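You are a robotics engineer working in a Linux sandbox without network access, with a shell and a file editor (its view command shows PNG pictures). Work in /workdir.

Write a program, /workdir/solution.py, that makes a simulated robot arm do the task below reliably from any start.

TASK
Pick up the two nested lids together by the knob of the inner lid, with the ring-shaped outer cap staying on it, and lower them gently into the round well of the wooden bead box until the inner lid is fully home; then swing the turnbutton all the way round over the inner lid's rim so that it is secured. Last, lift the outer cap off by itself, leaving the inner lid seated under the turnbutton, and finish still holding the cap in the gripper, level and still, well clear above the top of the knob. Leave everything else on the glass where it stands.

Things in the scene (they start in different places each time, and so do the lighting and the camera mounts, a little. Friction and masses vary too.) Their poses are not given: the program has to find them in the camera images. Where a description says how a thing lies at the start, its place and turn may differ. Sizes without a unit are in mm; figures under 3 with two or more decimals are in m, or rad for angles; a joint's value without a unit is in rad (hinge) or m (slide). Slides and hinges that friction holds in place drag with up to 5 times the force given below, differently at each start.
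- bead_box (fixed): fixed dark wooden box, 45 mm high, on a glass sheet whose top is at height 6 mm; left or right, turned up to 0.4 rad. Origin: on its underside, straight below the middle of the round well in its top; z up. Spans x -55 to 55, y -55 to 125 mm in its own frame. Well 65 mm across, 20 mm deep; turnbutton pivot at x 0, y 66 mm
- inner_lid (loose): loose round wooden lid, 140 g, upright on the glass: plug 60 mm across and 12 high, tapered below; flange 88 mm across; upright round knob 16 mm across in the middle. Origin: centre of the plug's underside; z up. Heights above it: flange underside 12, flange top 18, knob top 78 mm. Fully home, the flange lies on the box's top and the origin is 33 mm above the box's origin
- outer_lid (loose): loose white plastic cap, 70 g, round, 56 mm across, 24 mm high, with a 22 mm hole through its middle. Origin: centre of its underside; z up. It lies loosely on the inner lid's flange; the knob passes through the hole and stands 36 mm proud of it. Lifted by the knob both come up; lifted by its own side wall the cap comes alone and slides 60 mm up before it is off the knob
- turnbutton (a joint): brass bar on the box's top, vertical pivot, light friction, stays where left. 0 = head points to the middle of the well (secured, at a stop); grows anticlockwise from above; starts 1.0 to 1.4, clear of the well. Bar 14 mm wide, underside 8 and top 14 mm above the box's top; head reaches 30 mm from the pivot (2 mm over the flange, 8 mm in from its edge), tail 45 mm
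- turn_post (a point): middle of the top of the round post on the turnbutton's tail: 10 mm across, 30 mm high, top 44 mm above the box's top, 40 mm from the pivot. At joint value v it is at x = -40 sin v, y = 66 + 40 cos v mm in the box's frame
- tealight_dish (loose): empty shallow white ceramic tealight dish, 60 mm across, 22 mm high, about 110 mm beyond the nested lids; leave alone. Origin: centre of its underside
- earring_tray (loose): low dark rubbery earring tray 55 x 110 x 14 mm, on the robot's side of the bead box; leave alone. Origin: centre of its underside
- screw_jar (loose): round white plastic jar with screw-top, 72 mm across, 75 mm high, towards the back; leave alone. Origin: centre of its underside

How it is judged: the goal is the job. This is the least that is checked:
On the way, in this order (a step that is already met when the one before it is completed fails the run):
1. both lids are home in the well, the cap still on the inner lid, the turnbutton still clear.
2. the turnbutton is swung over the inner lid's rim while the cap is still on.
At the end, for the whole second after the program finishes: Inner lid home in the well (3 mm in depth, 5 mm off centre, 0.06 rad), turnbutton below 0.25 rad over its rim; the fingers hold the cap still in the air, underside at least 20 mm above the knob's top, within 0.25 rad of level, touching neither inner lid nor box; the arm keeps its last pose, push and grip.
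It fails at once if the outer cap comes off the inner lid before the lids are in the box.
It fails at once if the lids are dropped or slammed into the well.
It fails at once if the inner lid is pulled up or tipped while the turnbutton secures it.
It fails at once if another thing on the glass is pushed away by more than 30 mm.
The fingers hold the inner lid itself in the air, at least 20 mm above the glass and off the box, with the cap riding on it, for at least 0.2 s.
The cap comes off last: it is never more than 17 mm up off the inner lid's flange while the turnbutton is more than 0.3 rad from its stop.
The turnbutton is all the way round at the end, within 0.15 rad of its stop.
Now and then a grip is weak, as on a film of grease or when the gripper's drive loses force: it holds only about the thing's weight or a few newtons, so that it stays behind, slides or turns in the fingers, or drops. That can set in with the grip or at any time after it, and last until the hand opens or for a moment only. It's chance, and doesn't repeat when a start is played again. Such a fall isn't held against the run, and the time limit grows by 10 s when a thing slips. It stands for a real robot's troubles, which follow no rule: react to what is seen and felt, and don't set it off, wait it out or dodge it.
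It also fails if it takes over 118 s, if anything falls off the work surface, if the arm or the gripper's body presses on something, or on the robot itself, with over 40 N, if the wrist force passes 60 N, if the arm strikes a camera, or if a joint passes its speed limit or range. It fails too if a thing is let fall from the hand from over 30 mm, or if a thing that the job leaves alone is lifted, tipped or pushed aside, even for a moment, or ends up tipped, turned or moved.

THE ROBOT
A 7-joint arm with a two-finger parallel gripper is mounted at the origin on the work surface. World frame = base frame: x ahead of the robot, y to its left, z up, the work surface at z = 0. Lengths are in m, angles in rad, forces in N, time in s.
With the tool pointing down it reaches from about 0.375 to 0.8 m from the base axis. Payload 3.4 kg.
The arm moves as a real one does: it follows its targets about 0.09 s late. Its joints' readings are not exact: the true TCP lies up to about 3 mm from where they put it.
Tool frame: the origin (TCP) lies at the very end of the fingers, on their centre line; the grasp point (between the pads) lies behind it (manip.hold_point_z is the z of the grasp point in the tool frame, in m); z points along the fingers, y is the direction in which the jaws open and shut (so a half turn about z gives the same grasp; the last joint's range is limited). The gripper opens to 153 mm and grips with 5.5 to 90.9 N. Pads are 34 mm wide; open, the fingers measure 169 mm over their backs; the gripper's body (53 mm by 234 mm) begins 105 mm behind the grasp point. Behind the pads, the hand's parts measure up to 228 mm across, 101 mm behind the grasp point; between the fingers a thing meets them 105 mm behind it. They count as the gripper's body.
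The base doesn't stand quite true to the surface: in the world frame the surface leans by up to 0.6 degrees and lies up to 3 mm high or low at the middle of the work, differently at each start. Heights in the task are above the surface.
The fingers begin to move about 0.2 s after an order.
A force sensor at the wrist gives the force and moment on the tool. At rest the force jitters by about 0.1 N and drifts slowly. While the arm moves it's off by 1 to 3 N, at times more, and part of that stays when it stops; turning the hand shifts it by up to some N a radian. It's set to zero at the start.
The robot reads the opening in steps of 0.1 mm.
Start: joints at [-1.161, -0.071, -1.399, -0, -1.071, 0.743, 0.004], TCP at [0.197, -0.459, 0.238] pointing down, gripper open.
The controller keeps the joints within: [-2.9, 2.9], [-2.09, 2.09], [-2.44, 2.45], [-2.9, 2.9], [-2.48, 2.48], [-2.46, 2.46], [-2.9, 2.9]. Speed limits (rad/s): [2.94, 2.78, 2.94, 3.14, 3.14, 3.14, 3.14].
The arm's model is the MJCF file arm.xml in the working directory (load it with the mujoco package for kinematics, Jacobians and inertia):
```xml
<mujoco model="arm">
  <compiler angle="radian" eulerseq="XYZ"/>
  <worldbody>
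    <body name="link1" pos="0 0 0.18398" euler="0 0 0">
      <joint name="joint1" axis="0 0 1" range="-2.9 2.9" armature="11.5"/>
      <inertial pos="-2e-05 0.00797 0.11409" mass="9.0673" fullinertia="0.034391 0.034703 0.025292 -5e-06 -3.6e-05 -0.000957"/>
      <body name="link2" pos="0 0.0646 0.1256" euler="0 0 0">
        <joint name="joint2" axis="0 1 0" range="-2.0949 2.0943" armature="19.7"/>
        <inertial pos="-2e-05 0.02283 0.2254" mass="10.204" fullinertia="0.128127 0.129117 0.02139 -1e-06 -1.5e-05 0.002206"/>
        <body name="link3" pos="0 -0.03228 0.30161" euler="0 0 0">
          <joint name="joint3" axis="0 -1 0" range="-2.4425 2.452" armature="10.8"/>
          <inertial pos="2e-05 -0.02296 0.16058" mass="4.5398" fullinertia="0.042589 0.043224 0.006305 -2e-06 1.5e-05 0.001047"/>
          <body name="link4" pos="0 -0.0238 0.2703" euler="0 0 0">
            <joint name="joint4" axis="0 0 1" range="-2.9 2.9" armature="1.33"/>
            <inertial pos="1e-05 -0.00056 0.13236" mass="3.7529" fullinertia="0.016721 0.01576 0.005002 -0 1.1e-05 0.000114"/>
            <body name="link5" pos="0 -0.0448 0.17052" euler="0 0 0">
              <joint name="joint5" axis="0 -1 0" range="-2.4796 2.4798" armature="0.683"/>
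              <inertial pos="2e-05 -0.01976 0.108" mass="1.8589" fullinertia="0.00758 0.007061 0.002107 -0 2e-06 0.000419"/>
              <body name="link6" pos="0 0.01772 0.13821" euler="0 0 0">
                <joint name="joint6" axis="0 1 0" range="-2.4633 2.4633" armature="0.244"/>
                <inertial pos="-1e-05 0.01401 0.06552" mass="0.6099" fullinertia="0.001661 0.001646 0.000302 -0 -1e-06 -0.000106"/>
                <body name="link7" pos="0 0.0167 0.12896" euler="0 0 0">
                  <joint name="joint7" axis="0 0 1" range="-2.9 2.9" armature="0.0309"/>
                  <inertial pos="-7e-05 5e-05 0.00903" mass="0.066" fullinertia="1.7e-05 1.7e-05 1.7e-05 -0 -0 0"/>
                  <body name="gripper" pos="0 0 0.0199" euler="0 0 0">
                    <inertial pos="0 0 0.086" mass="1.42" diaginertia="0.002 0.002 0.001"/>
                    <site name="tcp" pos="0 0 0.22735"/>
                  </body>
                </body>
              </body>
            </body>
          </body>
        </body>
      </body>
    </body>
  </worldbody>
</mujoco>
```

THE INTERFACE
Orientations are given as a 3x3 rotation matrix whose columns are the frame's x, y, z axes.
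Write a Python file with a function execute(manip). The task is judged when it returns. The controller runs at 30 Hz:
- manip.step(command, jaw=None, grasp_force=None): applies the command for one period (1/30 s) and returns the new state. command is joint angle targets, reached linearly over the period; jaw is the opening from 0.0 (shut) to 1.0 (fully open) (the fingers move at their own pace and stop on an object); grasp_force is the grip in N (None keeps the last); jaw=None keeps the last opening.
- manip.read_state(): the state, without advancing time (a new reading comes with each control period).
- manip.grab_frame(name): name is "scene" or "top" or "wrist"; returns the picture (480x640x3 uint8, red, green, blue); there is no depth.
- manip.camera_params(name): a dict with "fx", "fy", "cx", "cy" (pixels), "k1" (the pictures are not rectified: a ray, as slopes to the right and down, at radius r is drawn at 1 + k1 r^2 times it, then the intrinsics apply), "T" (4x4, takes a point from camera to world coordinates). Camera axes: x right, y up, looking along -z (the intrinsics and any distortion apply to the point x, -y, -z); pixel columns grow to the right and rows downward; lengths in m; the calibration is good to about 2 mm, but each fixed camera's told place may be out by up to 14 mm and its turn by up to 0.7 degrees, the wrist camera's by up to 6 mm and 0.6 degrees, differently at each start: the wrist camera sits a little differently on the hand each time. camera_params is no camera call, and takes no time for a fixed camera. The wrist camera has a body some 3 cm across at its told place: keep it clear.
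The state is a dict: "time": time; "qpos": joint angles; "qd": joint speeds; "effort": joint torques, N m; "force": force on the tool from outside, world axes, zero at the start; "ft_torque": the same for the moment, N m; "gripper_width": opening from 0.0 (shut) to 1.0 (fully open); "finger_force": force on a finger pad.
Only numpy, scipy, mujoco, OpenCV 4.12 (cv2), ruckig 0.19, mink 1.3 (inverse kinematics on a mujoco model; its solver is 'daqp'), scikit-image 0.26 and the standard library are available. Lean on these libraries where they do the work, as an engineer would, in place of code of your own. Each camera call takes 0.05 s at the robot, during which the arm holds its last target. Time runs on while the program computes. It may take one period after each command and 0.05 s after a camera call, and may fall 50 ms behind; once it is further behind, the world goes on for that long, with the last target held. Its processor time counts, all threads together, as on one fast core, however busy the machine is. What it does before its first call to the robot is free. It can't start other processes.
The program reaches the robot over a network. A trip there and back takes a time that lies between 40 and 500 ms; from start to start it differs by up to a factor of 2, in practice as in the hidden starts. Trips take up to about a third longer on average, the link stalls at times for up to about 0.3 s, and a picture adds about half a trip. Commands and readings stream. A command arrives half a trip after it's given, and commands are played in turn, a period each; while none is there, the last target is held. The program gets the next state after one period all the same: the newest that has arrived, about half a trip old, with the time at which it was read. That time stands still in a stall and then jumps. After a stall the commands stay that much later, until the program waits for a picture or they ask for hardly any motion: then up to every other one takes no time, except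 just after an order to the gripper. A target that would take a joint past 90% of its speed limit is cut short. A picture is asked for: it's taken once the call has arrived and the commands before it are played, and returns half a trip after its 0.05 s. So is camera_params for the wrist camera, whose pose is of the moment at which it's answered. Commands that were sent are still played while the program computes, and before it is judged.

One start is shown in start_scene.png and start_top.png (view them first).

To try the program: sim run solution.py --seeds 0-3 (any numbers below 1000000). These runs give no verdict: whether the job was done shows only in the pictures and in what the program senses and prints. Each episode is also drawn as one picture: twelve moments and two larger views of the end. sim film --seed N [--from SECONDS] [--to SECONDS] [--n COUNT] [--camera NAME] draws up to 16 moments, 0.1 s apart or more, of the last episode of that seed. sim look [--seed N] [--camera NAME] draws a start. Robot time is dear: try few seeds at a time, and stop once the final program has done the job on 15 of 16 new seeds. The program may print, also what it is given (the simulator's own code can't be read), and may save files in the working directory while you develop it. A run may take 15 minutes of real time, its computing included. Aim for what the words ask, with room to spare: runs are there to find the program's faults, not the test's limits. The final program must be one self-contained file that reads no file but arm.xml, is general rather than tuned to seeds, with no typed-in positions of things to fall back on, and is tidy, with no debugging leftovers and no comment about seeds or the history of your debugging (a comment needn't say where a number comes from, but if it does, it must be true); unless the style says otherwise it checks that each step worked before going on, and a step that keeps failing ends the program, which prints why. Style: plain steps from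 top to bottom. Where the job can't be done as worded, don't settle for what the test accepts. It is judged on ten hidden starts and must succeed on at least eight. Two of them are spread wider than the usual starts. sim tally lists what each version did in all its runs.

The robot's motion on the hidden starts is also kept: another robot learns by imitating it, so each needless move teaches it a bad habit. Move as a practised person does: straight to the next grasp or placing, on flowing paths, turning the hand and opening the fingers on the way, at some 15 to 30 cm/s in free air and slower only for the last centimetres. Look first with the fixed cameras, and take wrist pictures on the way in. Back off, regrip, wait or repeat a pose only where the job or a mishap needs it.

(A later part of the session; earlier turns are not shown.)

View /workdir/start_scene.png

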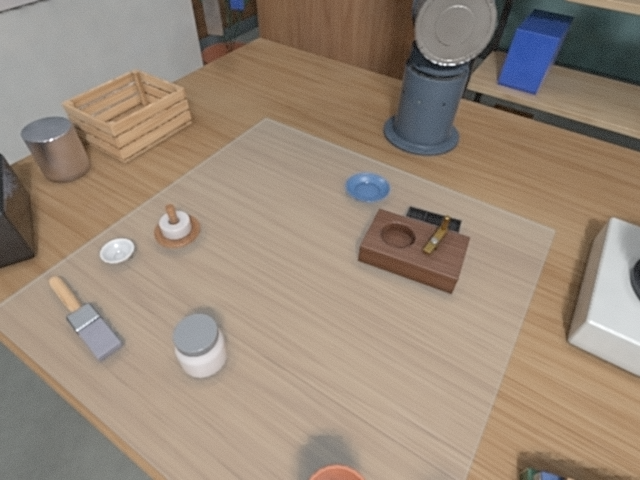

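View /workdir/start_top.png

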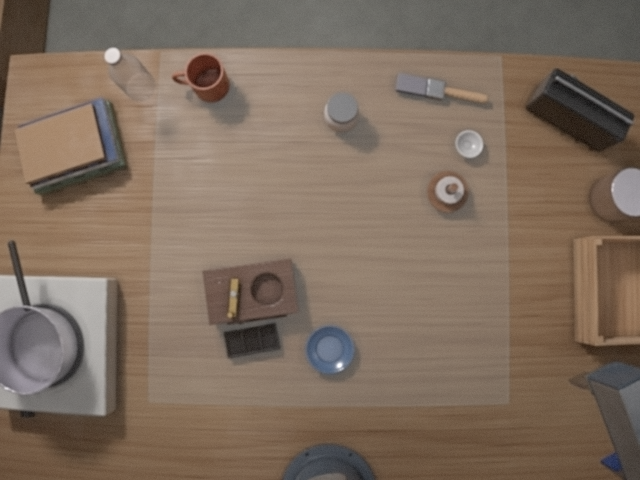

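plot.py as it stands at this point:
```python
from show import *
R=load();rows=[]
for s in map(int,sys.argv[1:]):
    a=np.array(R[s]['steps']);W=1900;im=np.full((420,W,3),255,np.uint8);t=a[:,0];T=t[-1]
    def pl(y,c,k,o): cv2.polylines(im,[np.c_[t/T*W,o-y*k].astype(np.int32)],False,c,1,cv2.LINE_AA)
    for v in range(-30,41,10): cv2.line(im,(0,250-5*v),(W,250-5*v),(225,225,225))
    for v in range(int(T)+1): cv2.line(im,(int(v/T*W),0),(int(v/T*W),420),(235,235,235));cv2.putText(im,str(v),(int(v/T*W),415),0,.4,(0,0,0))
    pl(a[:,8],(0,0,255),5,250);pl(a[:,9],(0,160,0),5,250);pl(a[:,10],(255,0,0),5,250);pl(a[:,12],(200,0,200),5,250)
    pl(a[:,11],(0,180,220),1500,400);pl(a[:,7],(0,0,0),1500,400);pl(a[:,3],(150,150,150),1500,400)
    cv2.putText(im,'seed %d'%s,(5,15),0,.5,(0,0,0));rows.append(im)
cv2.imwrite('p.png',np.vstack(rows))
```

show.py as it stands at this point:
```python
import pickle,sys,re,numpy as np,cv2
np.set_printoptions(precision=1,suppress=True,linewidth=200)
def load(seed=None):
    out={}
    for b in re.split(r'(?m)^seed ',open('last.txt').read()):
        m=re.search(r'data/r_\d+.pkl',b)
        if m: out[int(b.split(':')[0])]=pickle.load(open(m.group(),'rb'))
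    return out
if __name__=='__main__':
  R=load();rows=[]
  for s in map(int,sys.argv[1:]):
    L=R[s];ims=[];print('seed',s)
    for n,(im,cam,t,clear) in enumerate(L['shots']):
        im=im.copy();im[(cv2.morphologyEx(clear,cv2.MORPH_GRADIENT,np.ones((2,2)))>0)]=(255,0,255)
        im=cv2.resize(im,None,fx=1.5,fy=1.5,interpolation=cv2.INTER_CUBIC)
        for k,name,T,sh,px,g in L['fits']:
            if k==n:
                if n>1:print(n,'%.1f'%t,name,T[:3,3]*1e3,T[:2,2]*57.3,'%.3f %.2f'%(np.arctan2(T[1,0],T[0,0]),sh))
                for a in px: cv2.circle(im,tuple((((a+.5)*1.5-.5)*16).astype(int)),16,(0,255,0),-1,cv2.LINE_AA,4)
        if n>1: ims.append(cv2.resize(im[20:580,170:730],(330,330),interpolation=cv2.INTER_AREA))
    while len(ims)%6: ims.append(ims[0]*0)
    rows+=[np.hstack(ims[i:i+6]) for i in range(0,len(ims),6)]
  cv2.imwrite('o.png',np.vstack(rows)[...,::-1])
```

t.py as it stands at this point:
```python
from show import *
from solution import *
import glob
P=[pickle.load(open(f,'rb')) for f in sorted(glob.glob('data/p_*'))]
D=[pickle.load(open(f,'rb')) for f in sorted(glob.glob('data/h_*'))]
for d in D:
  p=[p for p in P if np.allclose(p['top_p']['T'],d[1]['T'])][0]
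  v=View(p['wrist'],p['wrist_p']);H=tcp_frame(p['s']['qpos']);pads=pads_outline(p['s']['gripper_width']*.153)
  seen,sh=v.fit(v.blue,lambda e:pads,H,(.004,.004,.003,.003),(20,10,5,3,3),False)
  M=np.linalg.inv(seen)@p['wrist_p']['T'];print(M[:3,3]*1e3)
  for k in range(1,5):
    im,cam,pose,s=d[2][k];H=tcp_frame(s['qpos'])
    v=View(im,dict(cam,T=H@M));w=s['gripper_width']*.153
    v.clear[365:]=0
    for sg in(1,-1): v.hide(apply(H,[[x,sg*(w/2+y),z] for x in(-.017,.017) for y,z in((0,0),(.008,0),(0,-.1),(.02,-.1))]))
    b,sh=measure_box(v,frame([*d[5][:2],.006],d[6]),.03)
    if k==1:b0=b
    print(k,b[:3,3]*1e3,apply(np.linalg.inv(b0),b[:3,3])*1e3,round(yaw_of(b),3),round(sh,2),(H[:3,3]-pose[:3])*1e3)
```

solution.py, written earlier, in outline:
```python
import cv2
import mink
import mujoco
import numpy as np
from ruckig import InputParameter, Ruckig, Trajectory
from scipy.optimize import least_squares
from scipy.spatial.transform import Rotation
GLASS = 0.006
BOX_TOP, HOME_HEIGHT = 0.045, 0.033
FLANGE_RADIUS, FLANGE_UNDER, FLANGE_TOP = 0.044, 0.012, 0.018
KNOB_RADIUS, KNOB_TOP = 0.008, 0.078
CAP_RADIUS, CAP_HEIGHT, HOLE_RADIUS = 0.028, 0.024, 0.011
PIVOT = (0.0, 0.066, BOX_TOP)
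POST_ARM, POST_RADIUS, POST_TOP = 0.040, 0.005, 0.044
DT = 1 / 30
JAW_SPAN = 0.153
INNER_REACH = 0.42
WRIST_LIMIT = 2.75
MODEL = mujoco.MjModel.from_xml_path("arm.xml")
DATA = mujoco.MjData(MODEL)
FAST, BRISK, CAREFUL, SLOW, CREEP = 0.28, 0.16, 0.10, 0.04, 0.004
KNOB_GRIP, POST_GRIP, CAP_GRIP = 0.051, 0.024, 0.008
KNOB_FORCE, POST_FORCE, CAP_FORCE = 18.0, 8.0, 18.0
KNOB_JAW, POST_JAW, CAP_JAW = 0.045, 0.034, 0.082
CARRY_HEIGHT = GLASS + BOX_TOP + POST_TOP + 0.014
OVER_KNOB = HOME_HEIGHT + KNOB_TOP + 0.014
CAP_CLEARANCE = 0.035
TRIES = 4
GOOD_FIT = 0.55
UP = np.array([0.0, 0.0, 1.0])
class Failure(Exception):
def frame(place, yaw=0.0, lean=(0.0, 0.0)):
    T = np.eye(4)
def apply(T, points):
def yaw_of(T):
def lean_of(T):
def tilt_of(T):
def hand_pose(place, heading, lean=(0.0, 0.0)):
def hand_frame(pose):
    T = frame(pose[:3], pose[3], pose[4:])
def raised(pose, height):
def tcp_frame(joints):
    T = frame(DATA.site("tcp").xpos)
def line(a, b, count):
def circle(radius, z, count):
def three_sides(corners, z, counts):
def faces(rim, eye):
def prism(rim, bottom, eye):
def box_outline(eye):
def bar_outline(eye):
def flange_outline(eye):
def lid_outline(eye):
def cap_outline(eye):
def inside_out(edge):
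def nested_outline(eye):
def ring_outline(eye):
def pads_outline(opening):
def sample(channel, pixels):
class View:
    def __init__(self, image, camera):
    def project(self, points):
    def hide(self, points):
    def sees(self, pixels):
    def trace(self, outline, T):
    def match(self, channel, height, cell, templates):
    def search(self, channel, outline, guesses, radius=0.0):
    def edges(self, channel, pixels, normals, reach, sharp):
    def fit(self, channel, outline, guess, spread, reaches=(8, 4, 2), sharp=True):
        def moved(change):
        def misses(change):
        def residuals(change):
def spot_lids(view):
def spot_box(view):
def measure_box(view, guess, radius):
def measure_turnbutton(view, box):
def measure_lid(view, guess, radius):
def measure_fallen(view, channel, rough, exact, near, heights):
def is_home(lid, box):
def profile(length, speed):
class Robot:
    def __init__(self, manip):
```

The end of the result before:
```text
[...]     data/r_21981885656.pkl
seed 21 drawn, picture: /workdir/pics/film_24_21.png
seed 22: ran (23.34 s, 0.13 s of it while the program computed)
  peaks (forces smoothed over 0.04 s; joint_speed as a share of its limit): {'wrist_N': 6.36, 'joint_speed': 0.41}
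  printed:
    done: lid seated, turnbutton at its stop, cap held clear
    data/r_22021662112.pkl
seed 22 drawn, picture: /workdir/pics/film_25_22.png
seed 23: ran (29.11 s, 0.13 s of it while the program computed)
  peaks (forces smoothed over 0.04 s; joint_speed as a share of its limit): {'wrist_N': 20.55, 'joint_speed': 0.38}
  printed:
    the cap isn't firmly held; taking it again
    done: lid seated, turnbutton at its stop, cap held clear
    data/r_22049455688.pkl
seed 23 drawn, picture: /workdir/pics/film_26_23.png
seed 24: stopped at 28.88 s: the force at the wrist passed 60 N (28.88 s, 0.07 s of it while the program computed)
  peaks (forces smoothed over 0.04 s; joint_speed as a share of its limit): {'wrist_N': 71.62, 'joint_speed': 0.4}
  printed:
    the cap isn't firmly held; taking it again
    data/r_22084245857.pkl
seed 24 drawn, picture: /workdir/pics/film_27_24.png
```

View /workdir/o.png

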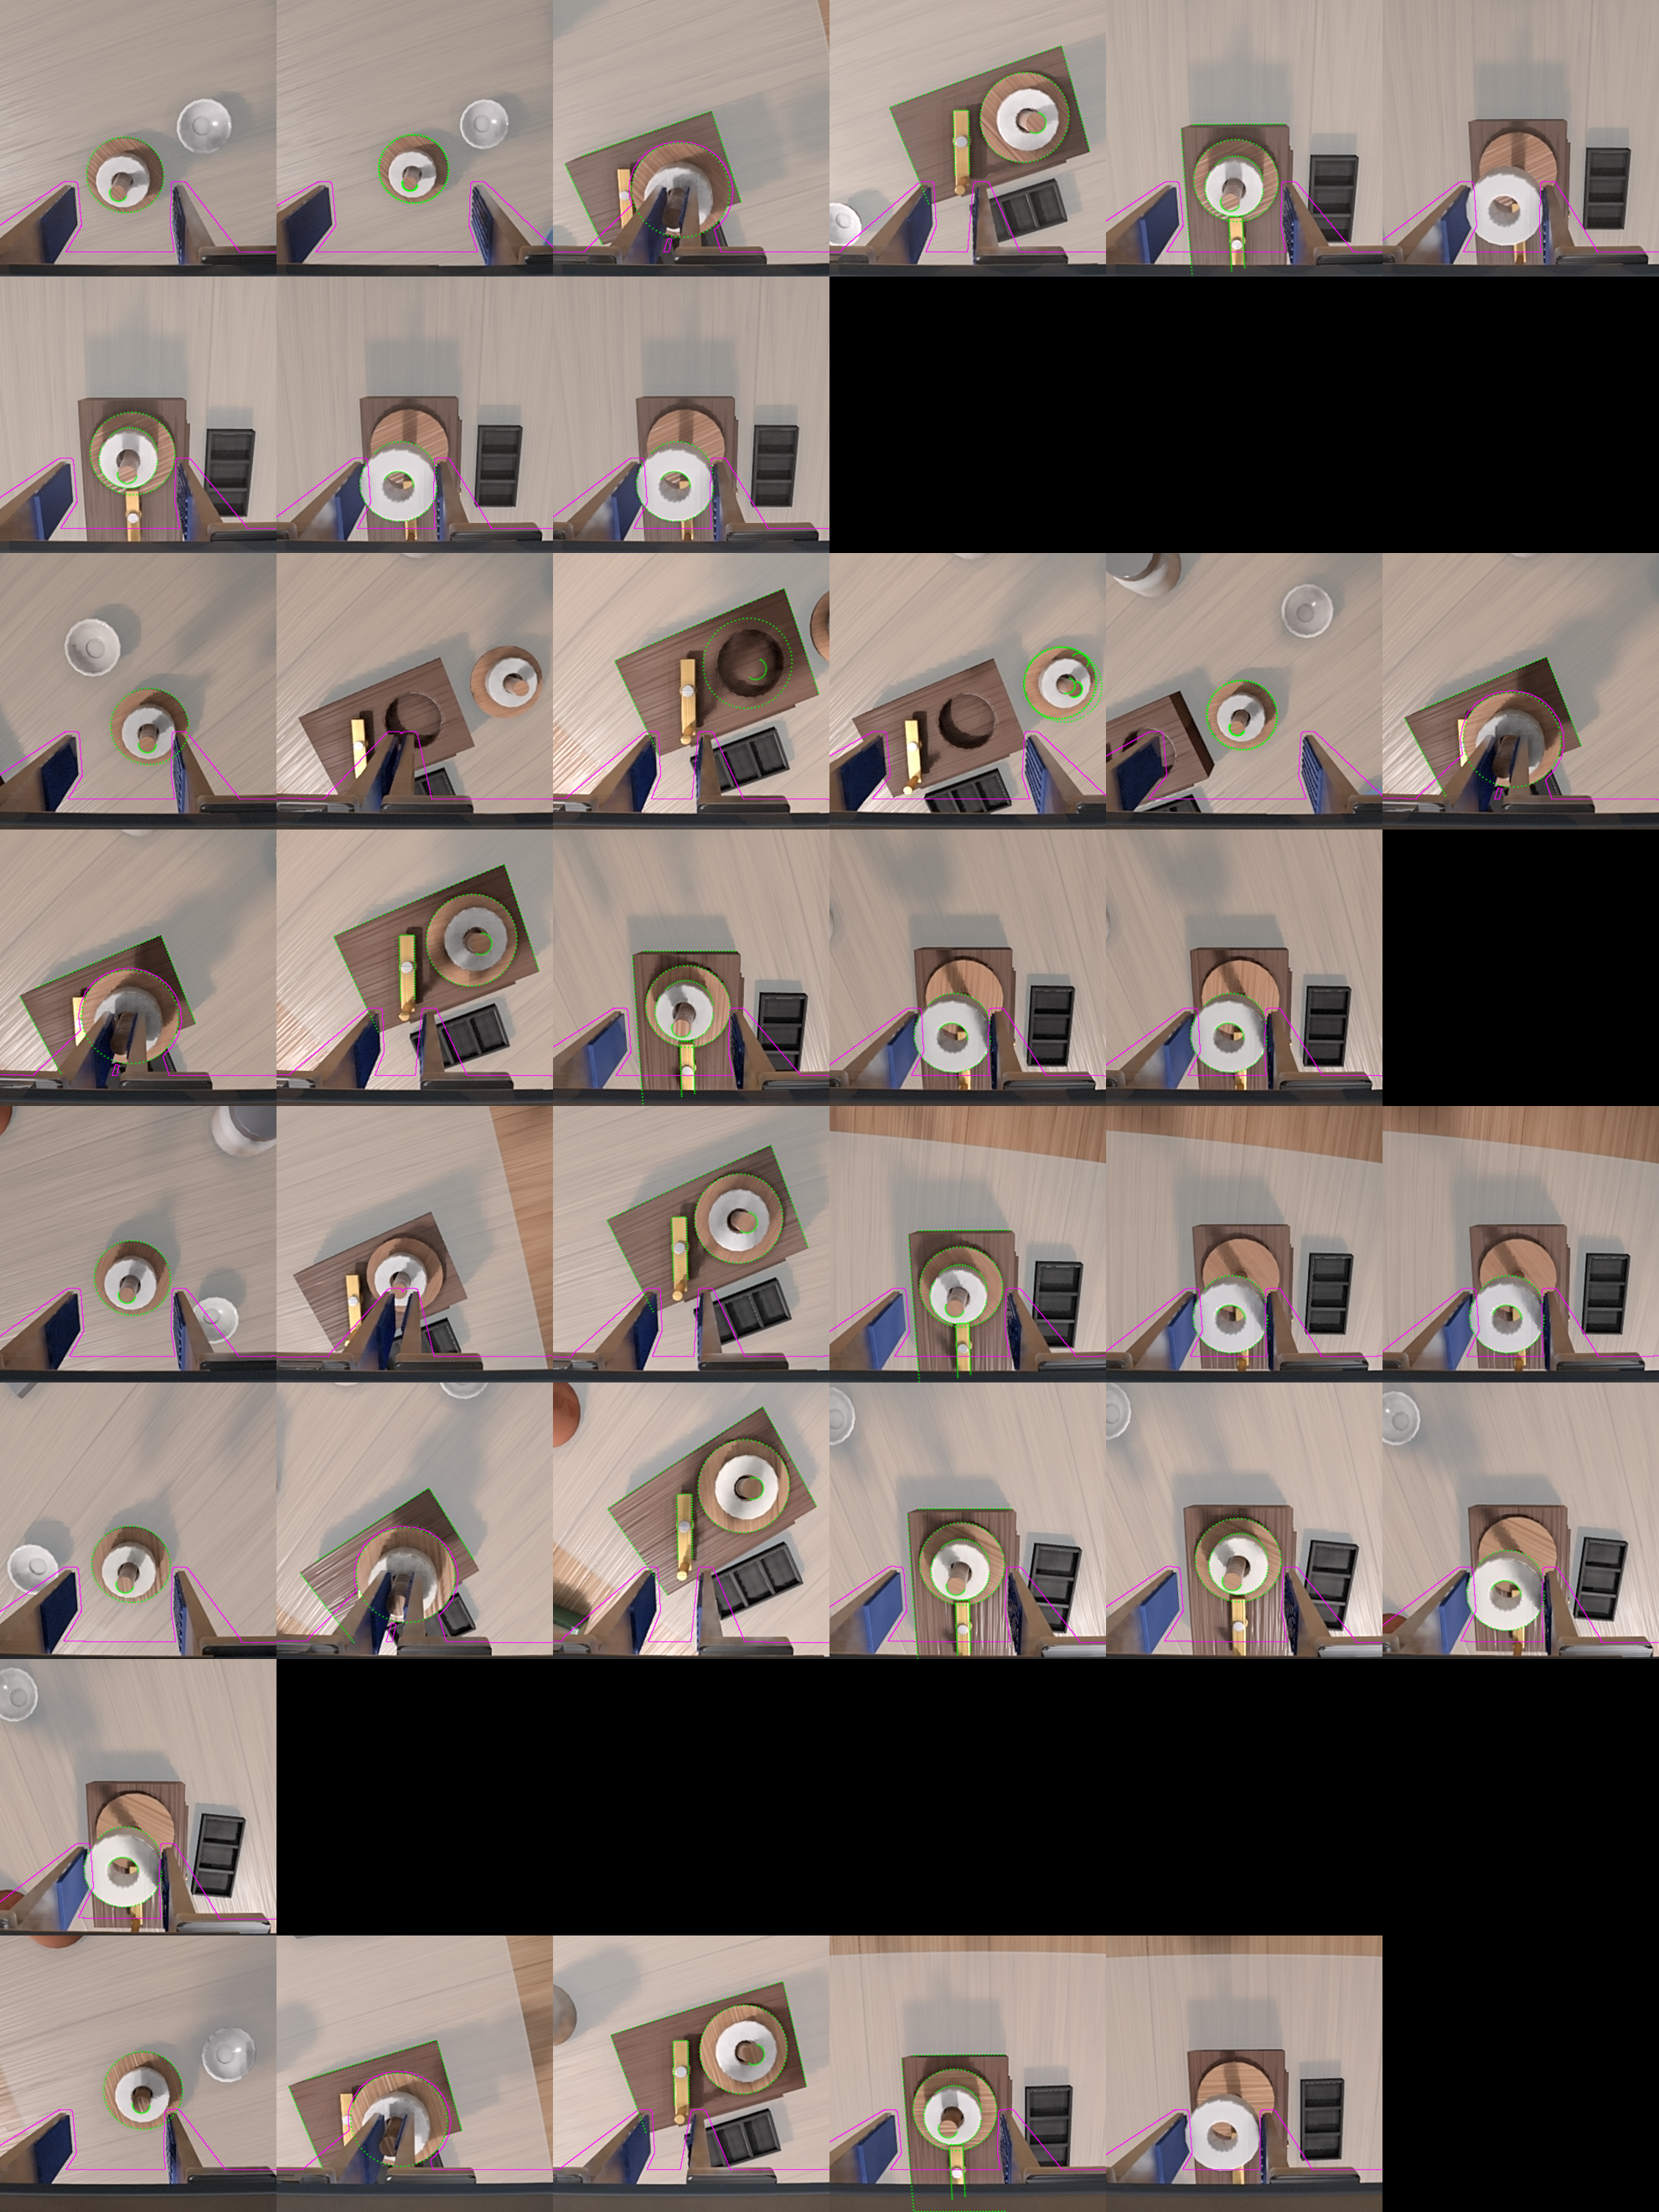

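```bash
cd /workdir; python plot.py 20 21 23 24; awk '/seed 2[01]/{p=1} /seed 22/{p=0} p' fits.txt; sim film --seed 24 --from 26 --to 29 --n 12 --camera wrist
```

View /workdir/p.png

```text
seed 20
2 4.6 lid_outline [468.5 180.1   5.3] [0.3 0.2] -0.000 0.99
3 10.0 lid_outline [466.5 178.8   5.5] [0.4 0.1] -0.000 0.98
3 10.0 lid_outline [466.6 178.8   5.7] [0.5 0.2] -0.000 0.99
3 10.0 lid_outline [466.6 178.8   5.6] [0.4 0.2] -0.000 0.97
3 10.0 lid_outline [466.7 178.7   5.7] [0.3 0.2] -0.000 0.91
4 15.7 flange_outline [ 551.  -169.7  110.1] [0.1 0.2] 0.001 0.75
4 15.7 box_outline [ 550.3 -163.6    7.9] [ 0. -0.] 0.014 1.00
5 20.0 box_outline [ 549.8 -165.6    6.7] [ 0. -0.] 0.013 1.00
5 20.0 lid_outline [ 550.  -164.9   41.2] [ 0.4 -0. ] 0.013 0.99
5 20.0 bar_outline [548.7 -99.1  51.6] [ 0. -0.] 1.253 0.91
6 26.0 box_outline [ 552.2 -162.4    6.7] [ 0. -0.] 0.016 1.00
6 26.0 bar_outline [551.4 -94.9  51.6] [ 0. -0.] 0.034 0.71
6 26.0 lid_outline [ 552.2 -161.7   40.5] [-0.2 -0.5] 0.016 0.91
6 26.0 cap_outline [ 552.1 -161.2   56.9] [-0.2 -0.5] 0.016 0.93
8 33.4 lid_outline [ 550.8 -162.7   39.5] [-0.1 -0.5] 0.016 0.92
8 33.4 cap_outline [ 553.2 -163.5   55.7] [-0.  -0.7] 0.016 0.88
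9 37.1 ring_outline [ 550.9 -164.4  152. ] [-0.4 -1.3] -0.000 0.97
10 37.7 ring_outline [ 551.2 -164.5  152.4] [-0.3 -1.3] -0.000 0.92
seed 21
2 3.7 lid_outline [468.6 -79.3   9. ] [0.9 0.3] -0.000 0.89
4 10.7 box_outline [572.1 155.1   6.9] [ 0.1 -0. ] -0.331 1.00
4 10.7 lid_outline [574.1 157.7  38.2] [0.3 1.9] -0.331 0.12
5 12.6 lid_outline [528.1  45.9   6.9] [1.6 0.7] -0.000 0.89
5 12.6 lid_outline [528.   45.9   6.9] [1.6 0.7] -0.000 0.89
5 12.6 lid_outline [526.4  45.    4.4] [7.9 3.5] 0.003 0.76
5 12.6 lid_outline [527.5  51.   33.6] [ 19.2 -15.3] 0.035 0.43
6 14.8 lid_outline [529.1  46.6   7.3] [1.2 0.1] -0.000 0.94
6 14.8 lid_outline [529.1  46.6   7.4] [1.2 0.1] -0.000 0.94
6 14.8 lid_outline [529.2  46.5   7.5] [1.1 0.2] -0.000 0.92
6 14.8 lid_outline [529.4  46.2   8.4] [1.1 0.2] -0.000 0.93
7 19.8 flange_outline [572.6 159.2 109.8] [ 1.3 -0. ] -0.001 0.76
7 19.8 box_outline [571.2 156.3   5.3] [ 0.1 -0. ] -0.333 1.00
8 23.0 flange_outline [569.9 156.6 107.3] [1.2 0.3] -0.000 0.79
8 23.0 box_outline [570.1 157.1   3.8] [ 0.2 -0.1] -0.331 1.00
9 27.0 box_outline [571.5 154.8   6.3] [ 0.3 -0.1] -0.332 1.00
9 27.0 lid_outline [570.7 155.   41.4] [1.2 0.6] -0.332 0.99
9 27.0 bar_outline [593.7 218.   51. ] [ 0.3 -0.1] 0.852 0.91
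10 32.8 box_outline [571.8 157.6   6.3] [ 0.3 -0.1] -0.328 1.00
10 32.8 bar_outline [593.7 219.9  51.2] [ 0.3 -0.1] -0.326 0.66
10 32.8 lid_outline [571.1 157.8  39.7] [ 0.9 -0.2] -0.328 0.94
10 32.8 cap_outline [572.6 156.2  55.4] [ 0.9 -0.3] -0.328 0.92
11 36.5 ring_outline [570.7 157.1 150.5] [ 0.  -0.8] 0.000 0.93
12 37.1 ring_outline [571.3 157.2 151.1] [ 0.1 -0.8] 0.000 0.93
picture: /workdir/pics/part_0_24.png
```

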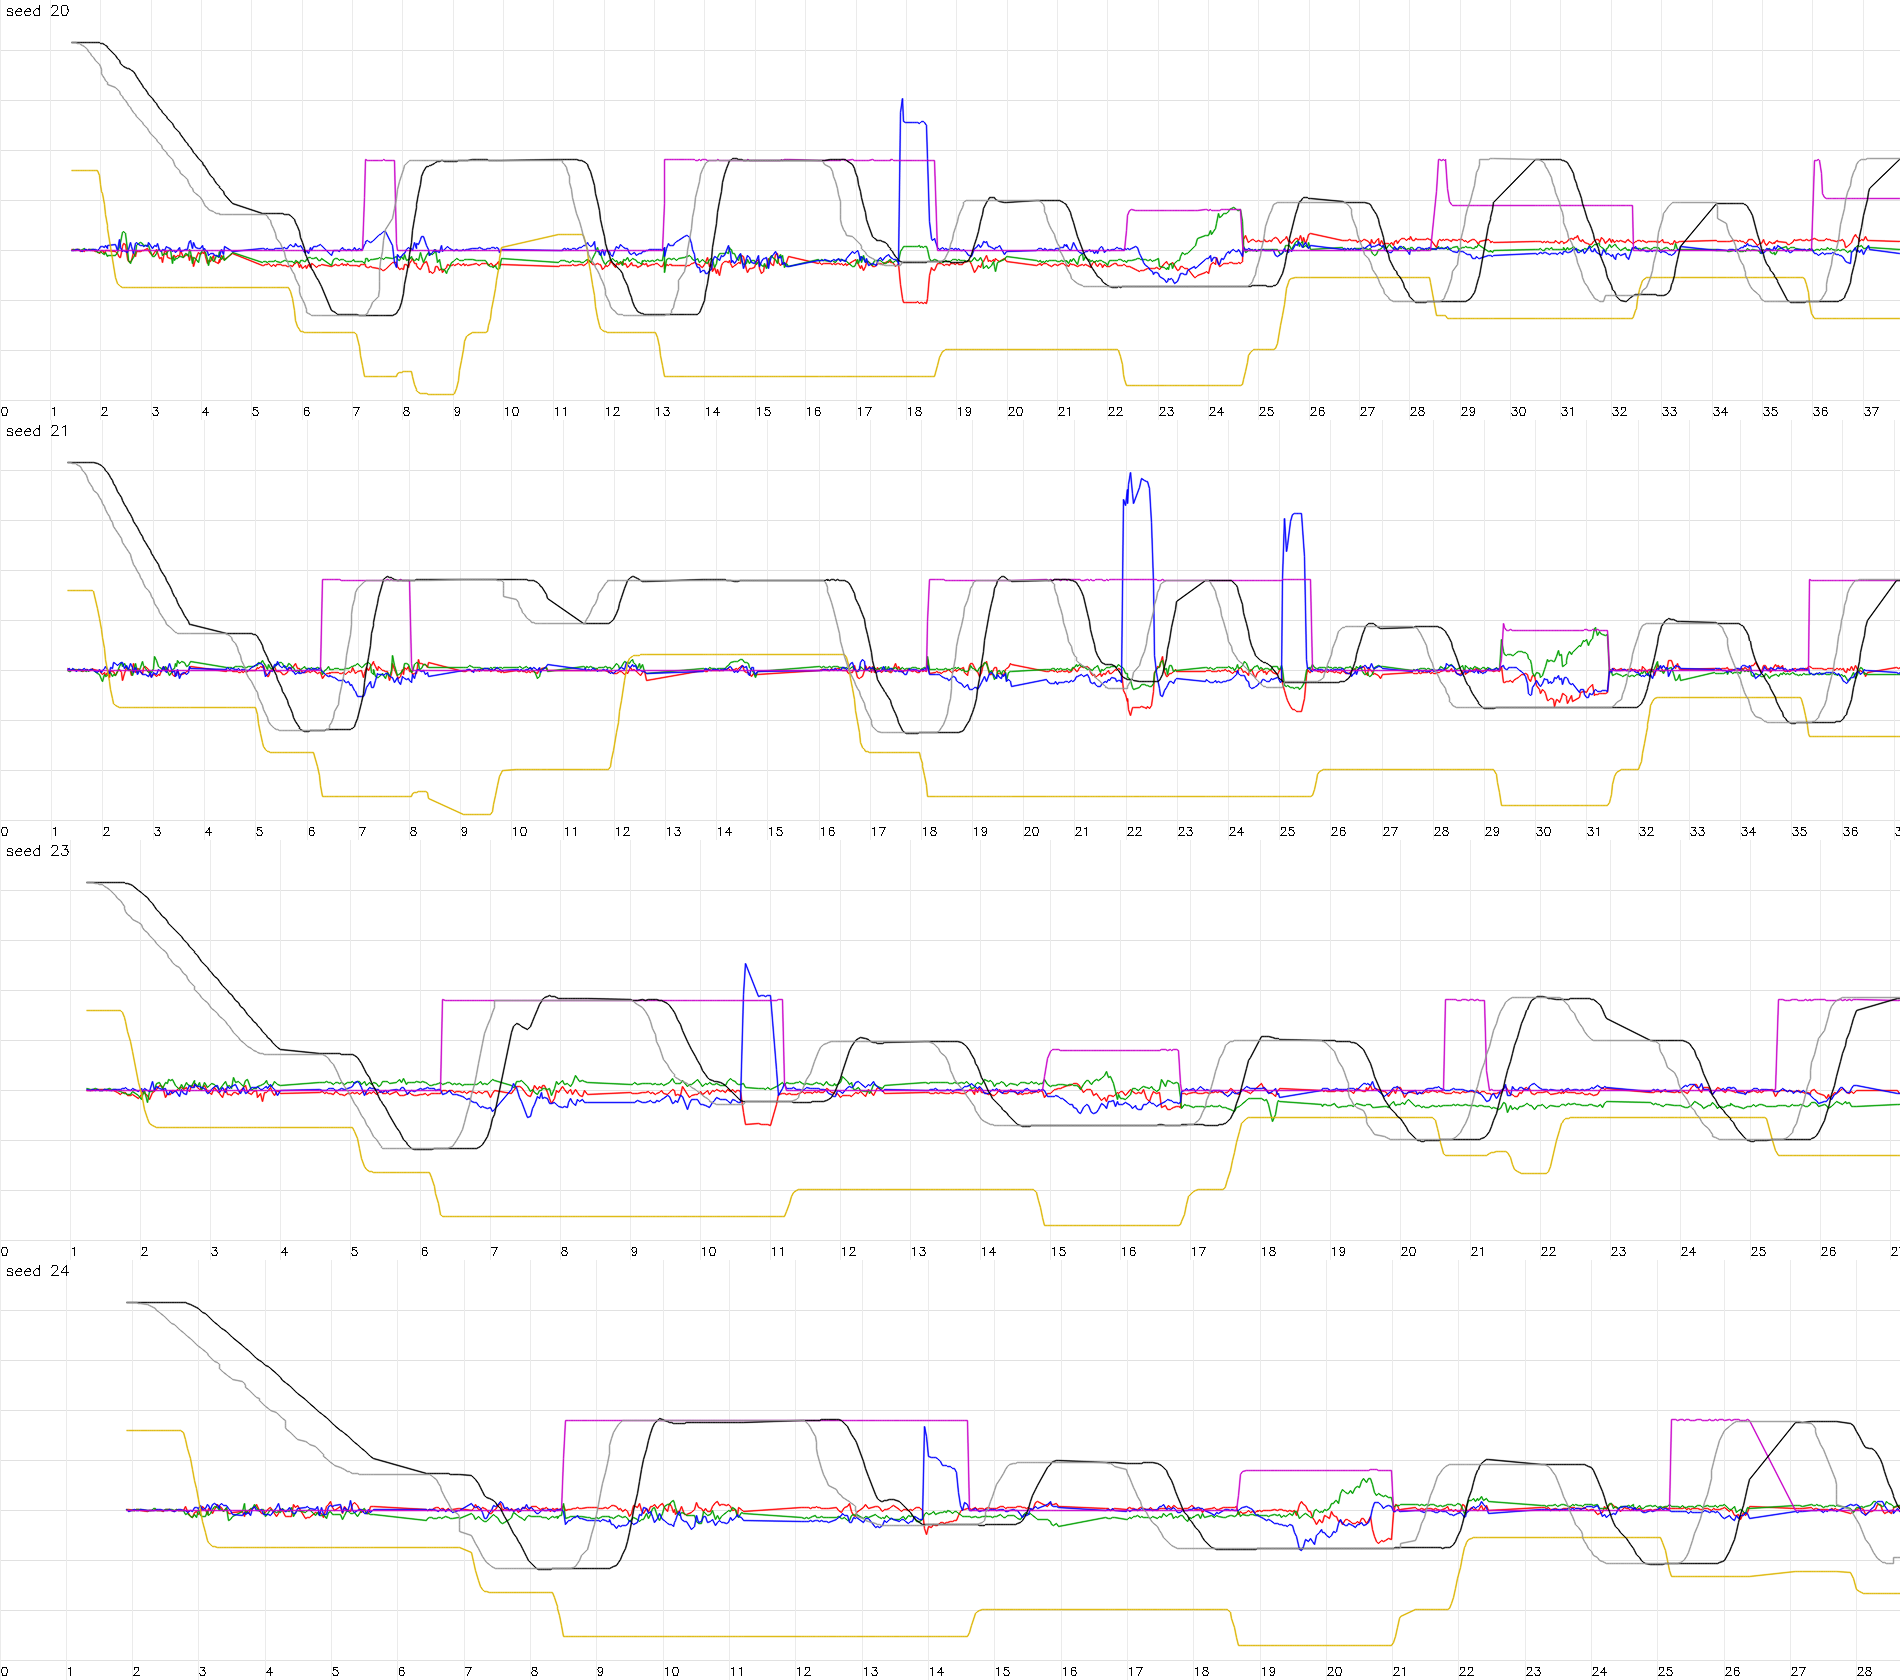

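```bash
cd /workdir; cat > t.py <<'E'
from show import *
from solution import *
import glob
for f in sorted(glob.glob('data/r_*'))[3:]:
  L=pickle.load(open(f,'rb'));a=np.array(L['steps'])
  fl=[x for x in L['fits'] if x[1]=='flange_outline' and x[0]>1]
  if not fl: continue
  n=fl[0][0];t=L['shots'][n][2]
  b=[x for x in L['fits'] if x[1]=='box_outline' and x[0]>=n]
  l0=[x for x in L['fits'] if x[1]=='lid_outline' and x[0]<n][-1]
  i0=np.searchsorted(a[:,0],t,'right')+1
  i=i0+np.argmax(a[i0:,10]>3);zc=a[i,7]*1e3
  h=a[i0,7]*1e3;lz=fl[0][2][2,3]*1e3;bz=b[0][2][2,3]*1e3;b4=[x for x in b if x[0]>n][-2][2][2,3]*1e3
  print('hand %.1f lid %.1f guess %.1f box %.1f box4 %.1f lid0 %.1f | contact-pred %.1f  contact-box-84 %.1f contact-box4-84 %.1f contact-lid0-84 %.1f'%(h,lz,fl[0][5][2,3]*1e3,bz,b4,l0[2][2,3]*1e3,zc-(h+bz+33-lz),zc-bz-84,zc-b4-84,zc-l0[2][2,3]*1e3-84), 'peak',a[:,10].max().round(0),'tilt',fl[0][2][:2,2]*57)
a=np.array(load()[20]['steps']);i=np.searchsorted(a[:,0],28.4);print(a[i:i+14,11]*1e3,a[i:i+14,12]);i=np.searchsorted(a[:,0],35.9);print(a[i:i+14,11]*1e3,a[i:i+14,12])
E
python t.py
```

```text
hand 159.8 lid 109.3 guess 108.8 box 8.3 box4 8.5 lid0 8.3 | contact-pred 0.0  contact-box-84 -0.5 contact-box4-84 -0.8 contact-lid0-84 -0.6 peak 23.0 tilt [ 0.8 -0. ]
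hand 159.8 lid 108.9 guess 108.8 box 7.8 box4 7.4 lid0 7.8 | contact-pred 0.2  contact-box-84 0.1 contact-box4-84 0.5 contact-lid0-84 0.1 peak 17.0 tilt [ 1.3 -0.2]
hand 160.0 lid 108.3 guess 105.0 box 5.8 box4 3.4 lid0 2.5 | contact-pred -1.4  contact-box-84 -0.7 contact-box4-84 1.8 contact-lid0-84 2.7 peak 14.0 tilt [-0.1  0.1]
hand 159.9 lid 110.3 guess 108.9 box 4.8 box4 3.2 lid0 5.5 | contact-pred -1.1  contact-box-84 -2.5 contact-box4-84 -0.9 contact-lid0-84 -3.2 peak 18.0 tilt [ 0.9 -0.3]
hand 160.0 lid 110.1 guess 109.0 box 7.9 box4 6.7 lid0 5.7 | contact-pred 1.4  contact-box-84 0.2 contact-box4-84 1.4 contact-lid0-84 2.4 peak 30.0 tilt [0.1 0.2]
hand 160.0 lid 109.8 guess 109.0 box 5.3 box4 6.3 lid0 8.4 | contact-pred 6.3  contact-box-84 5.5 contact-box4-84 4.5 contact-lid0-84 2.4 peak 40.0 tilt [ 1.3 -0. ]
hand 160.0 lid 109.1 guess 109.0 box 7.4 box4 7.8 lid0 10.0 | contact-pred 0.8  contact-box-84 0.8 contact-box4-84 0.4 contact-lid0-84 -1.8 peak 25.0 tilt [ 0.2 -0.1]
hand 159.6 lid 108.7 guess 104.6 box 6.4 box4 5.3 lid0 10.0 | contact-pred -0.3  contact-box-84 -0.3 contact-box4-84 0.9 contact-lid0-84 -3.9 peak 17.0 tilt [-0.1 -0. ]
[78.4 56.4 56.1 56.1 56.1 56.1 56.1 56.1 56.1 54.6 54.6 54.6 54.6 54.6] [ 0.  11.8 18.  18.  18.  18.  18.  18.  18.  12.3  9.6  9.1  9.   8.9]
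[71.5 64.9 57.9 54.6 54.6 54.6 54.6 54.6 54.6 54.6 54.6 54.6 54.6 54.6] [ 0.   0.   0.  18.  18.  18.  18.  15.2 11.3 10.5 10.3 10.3 10.3 10.3]
```

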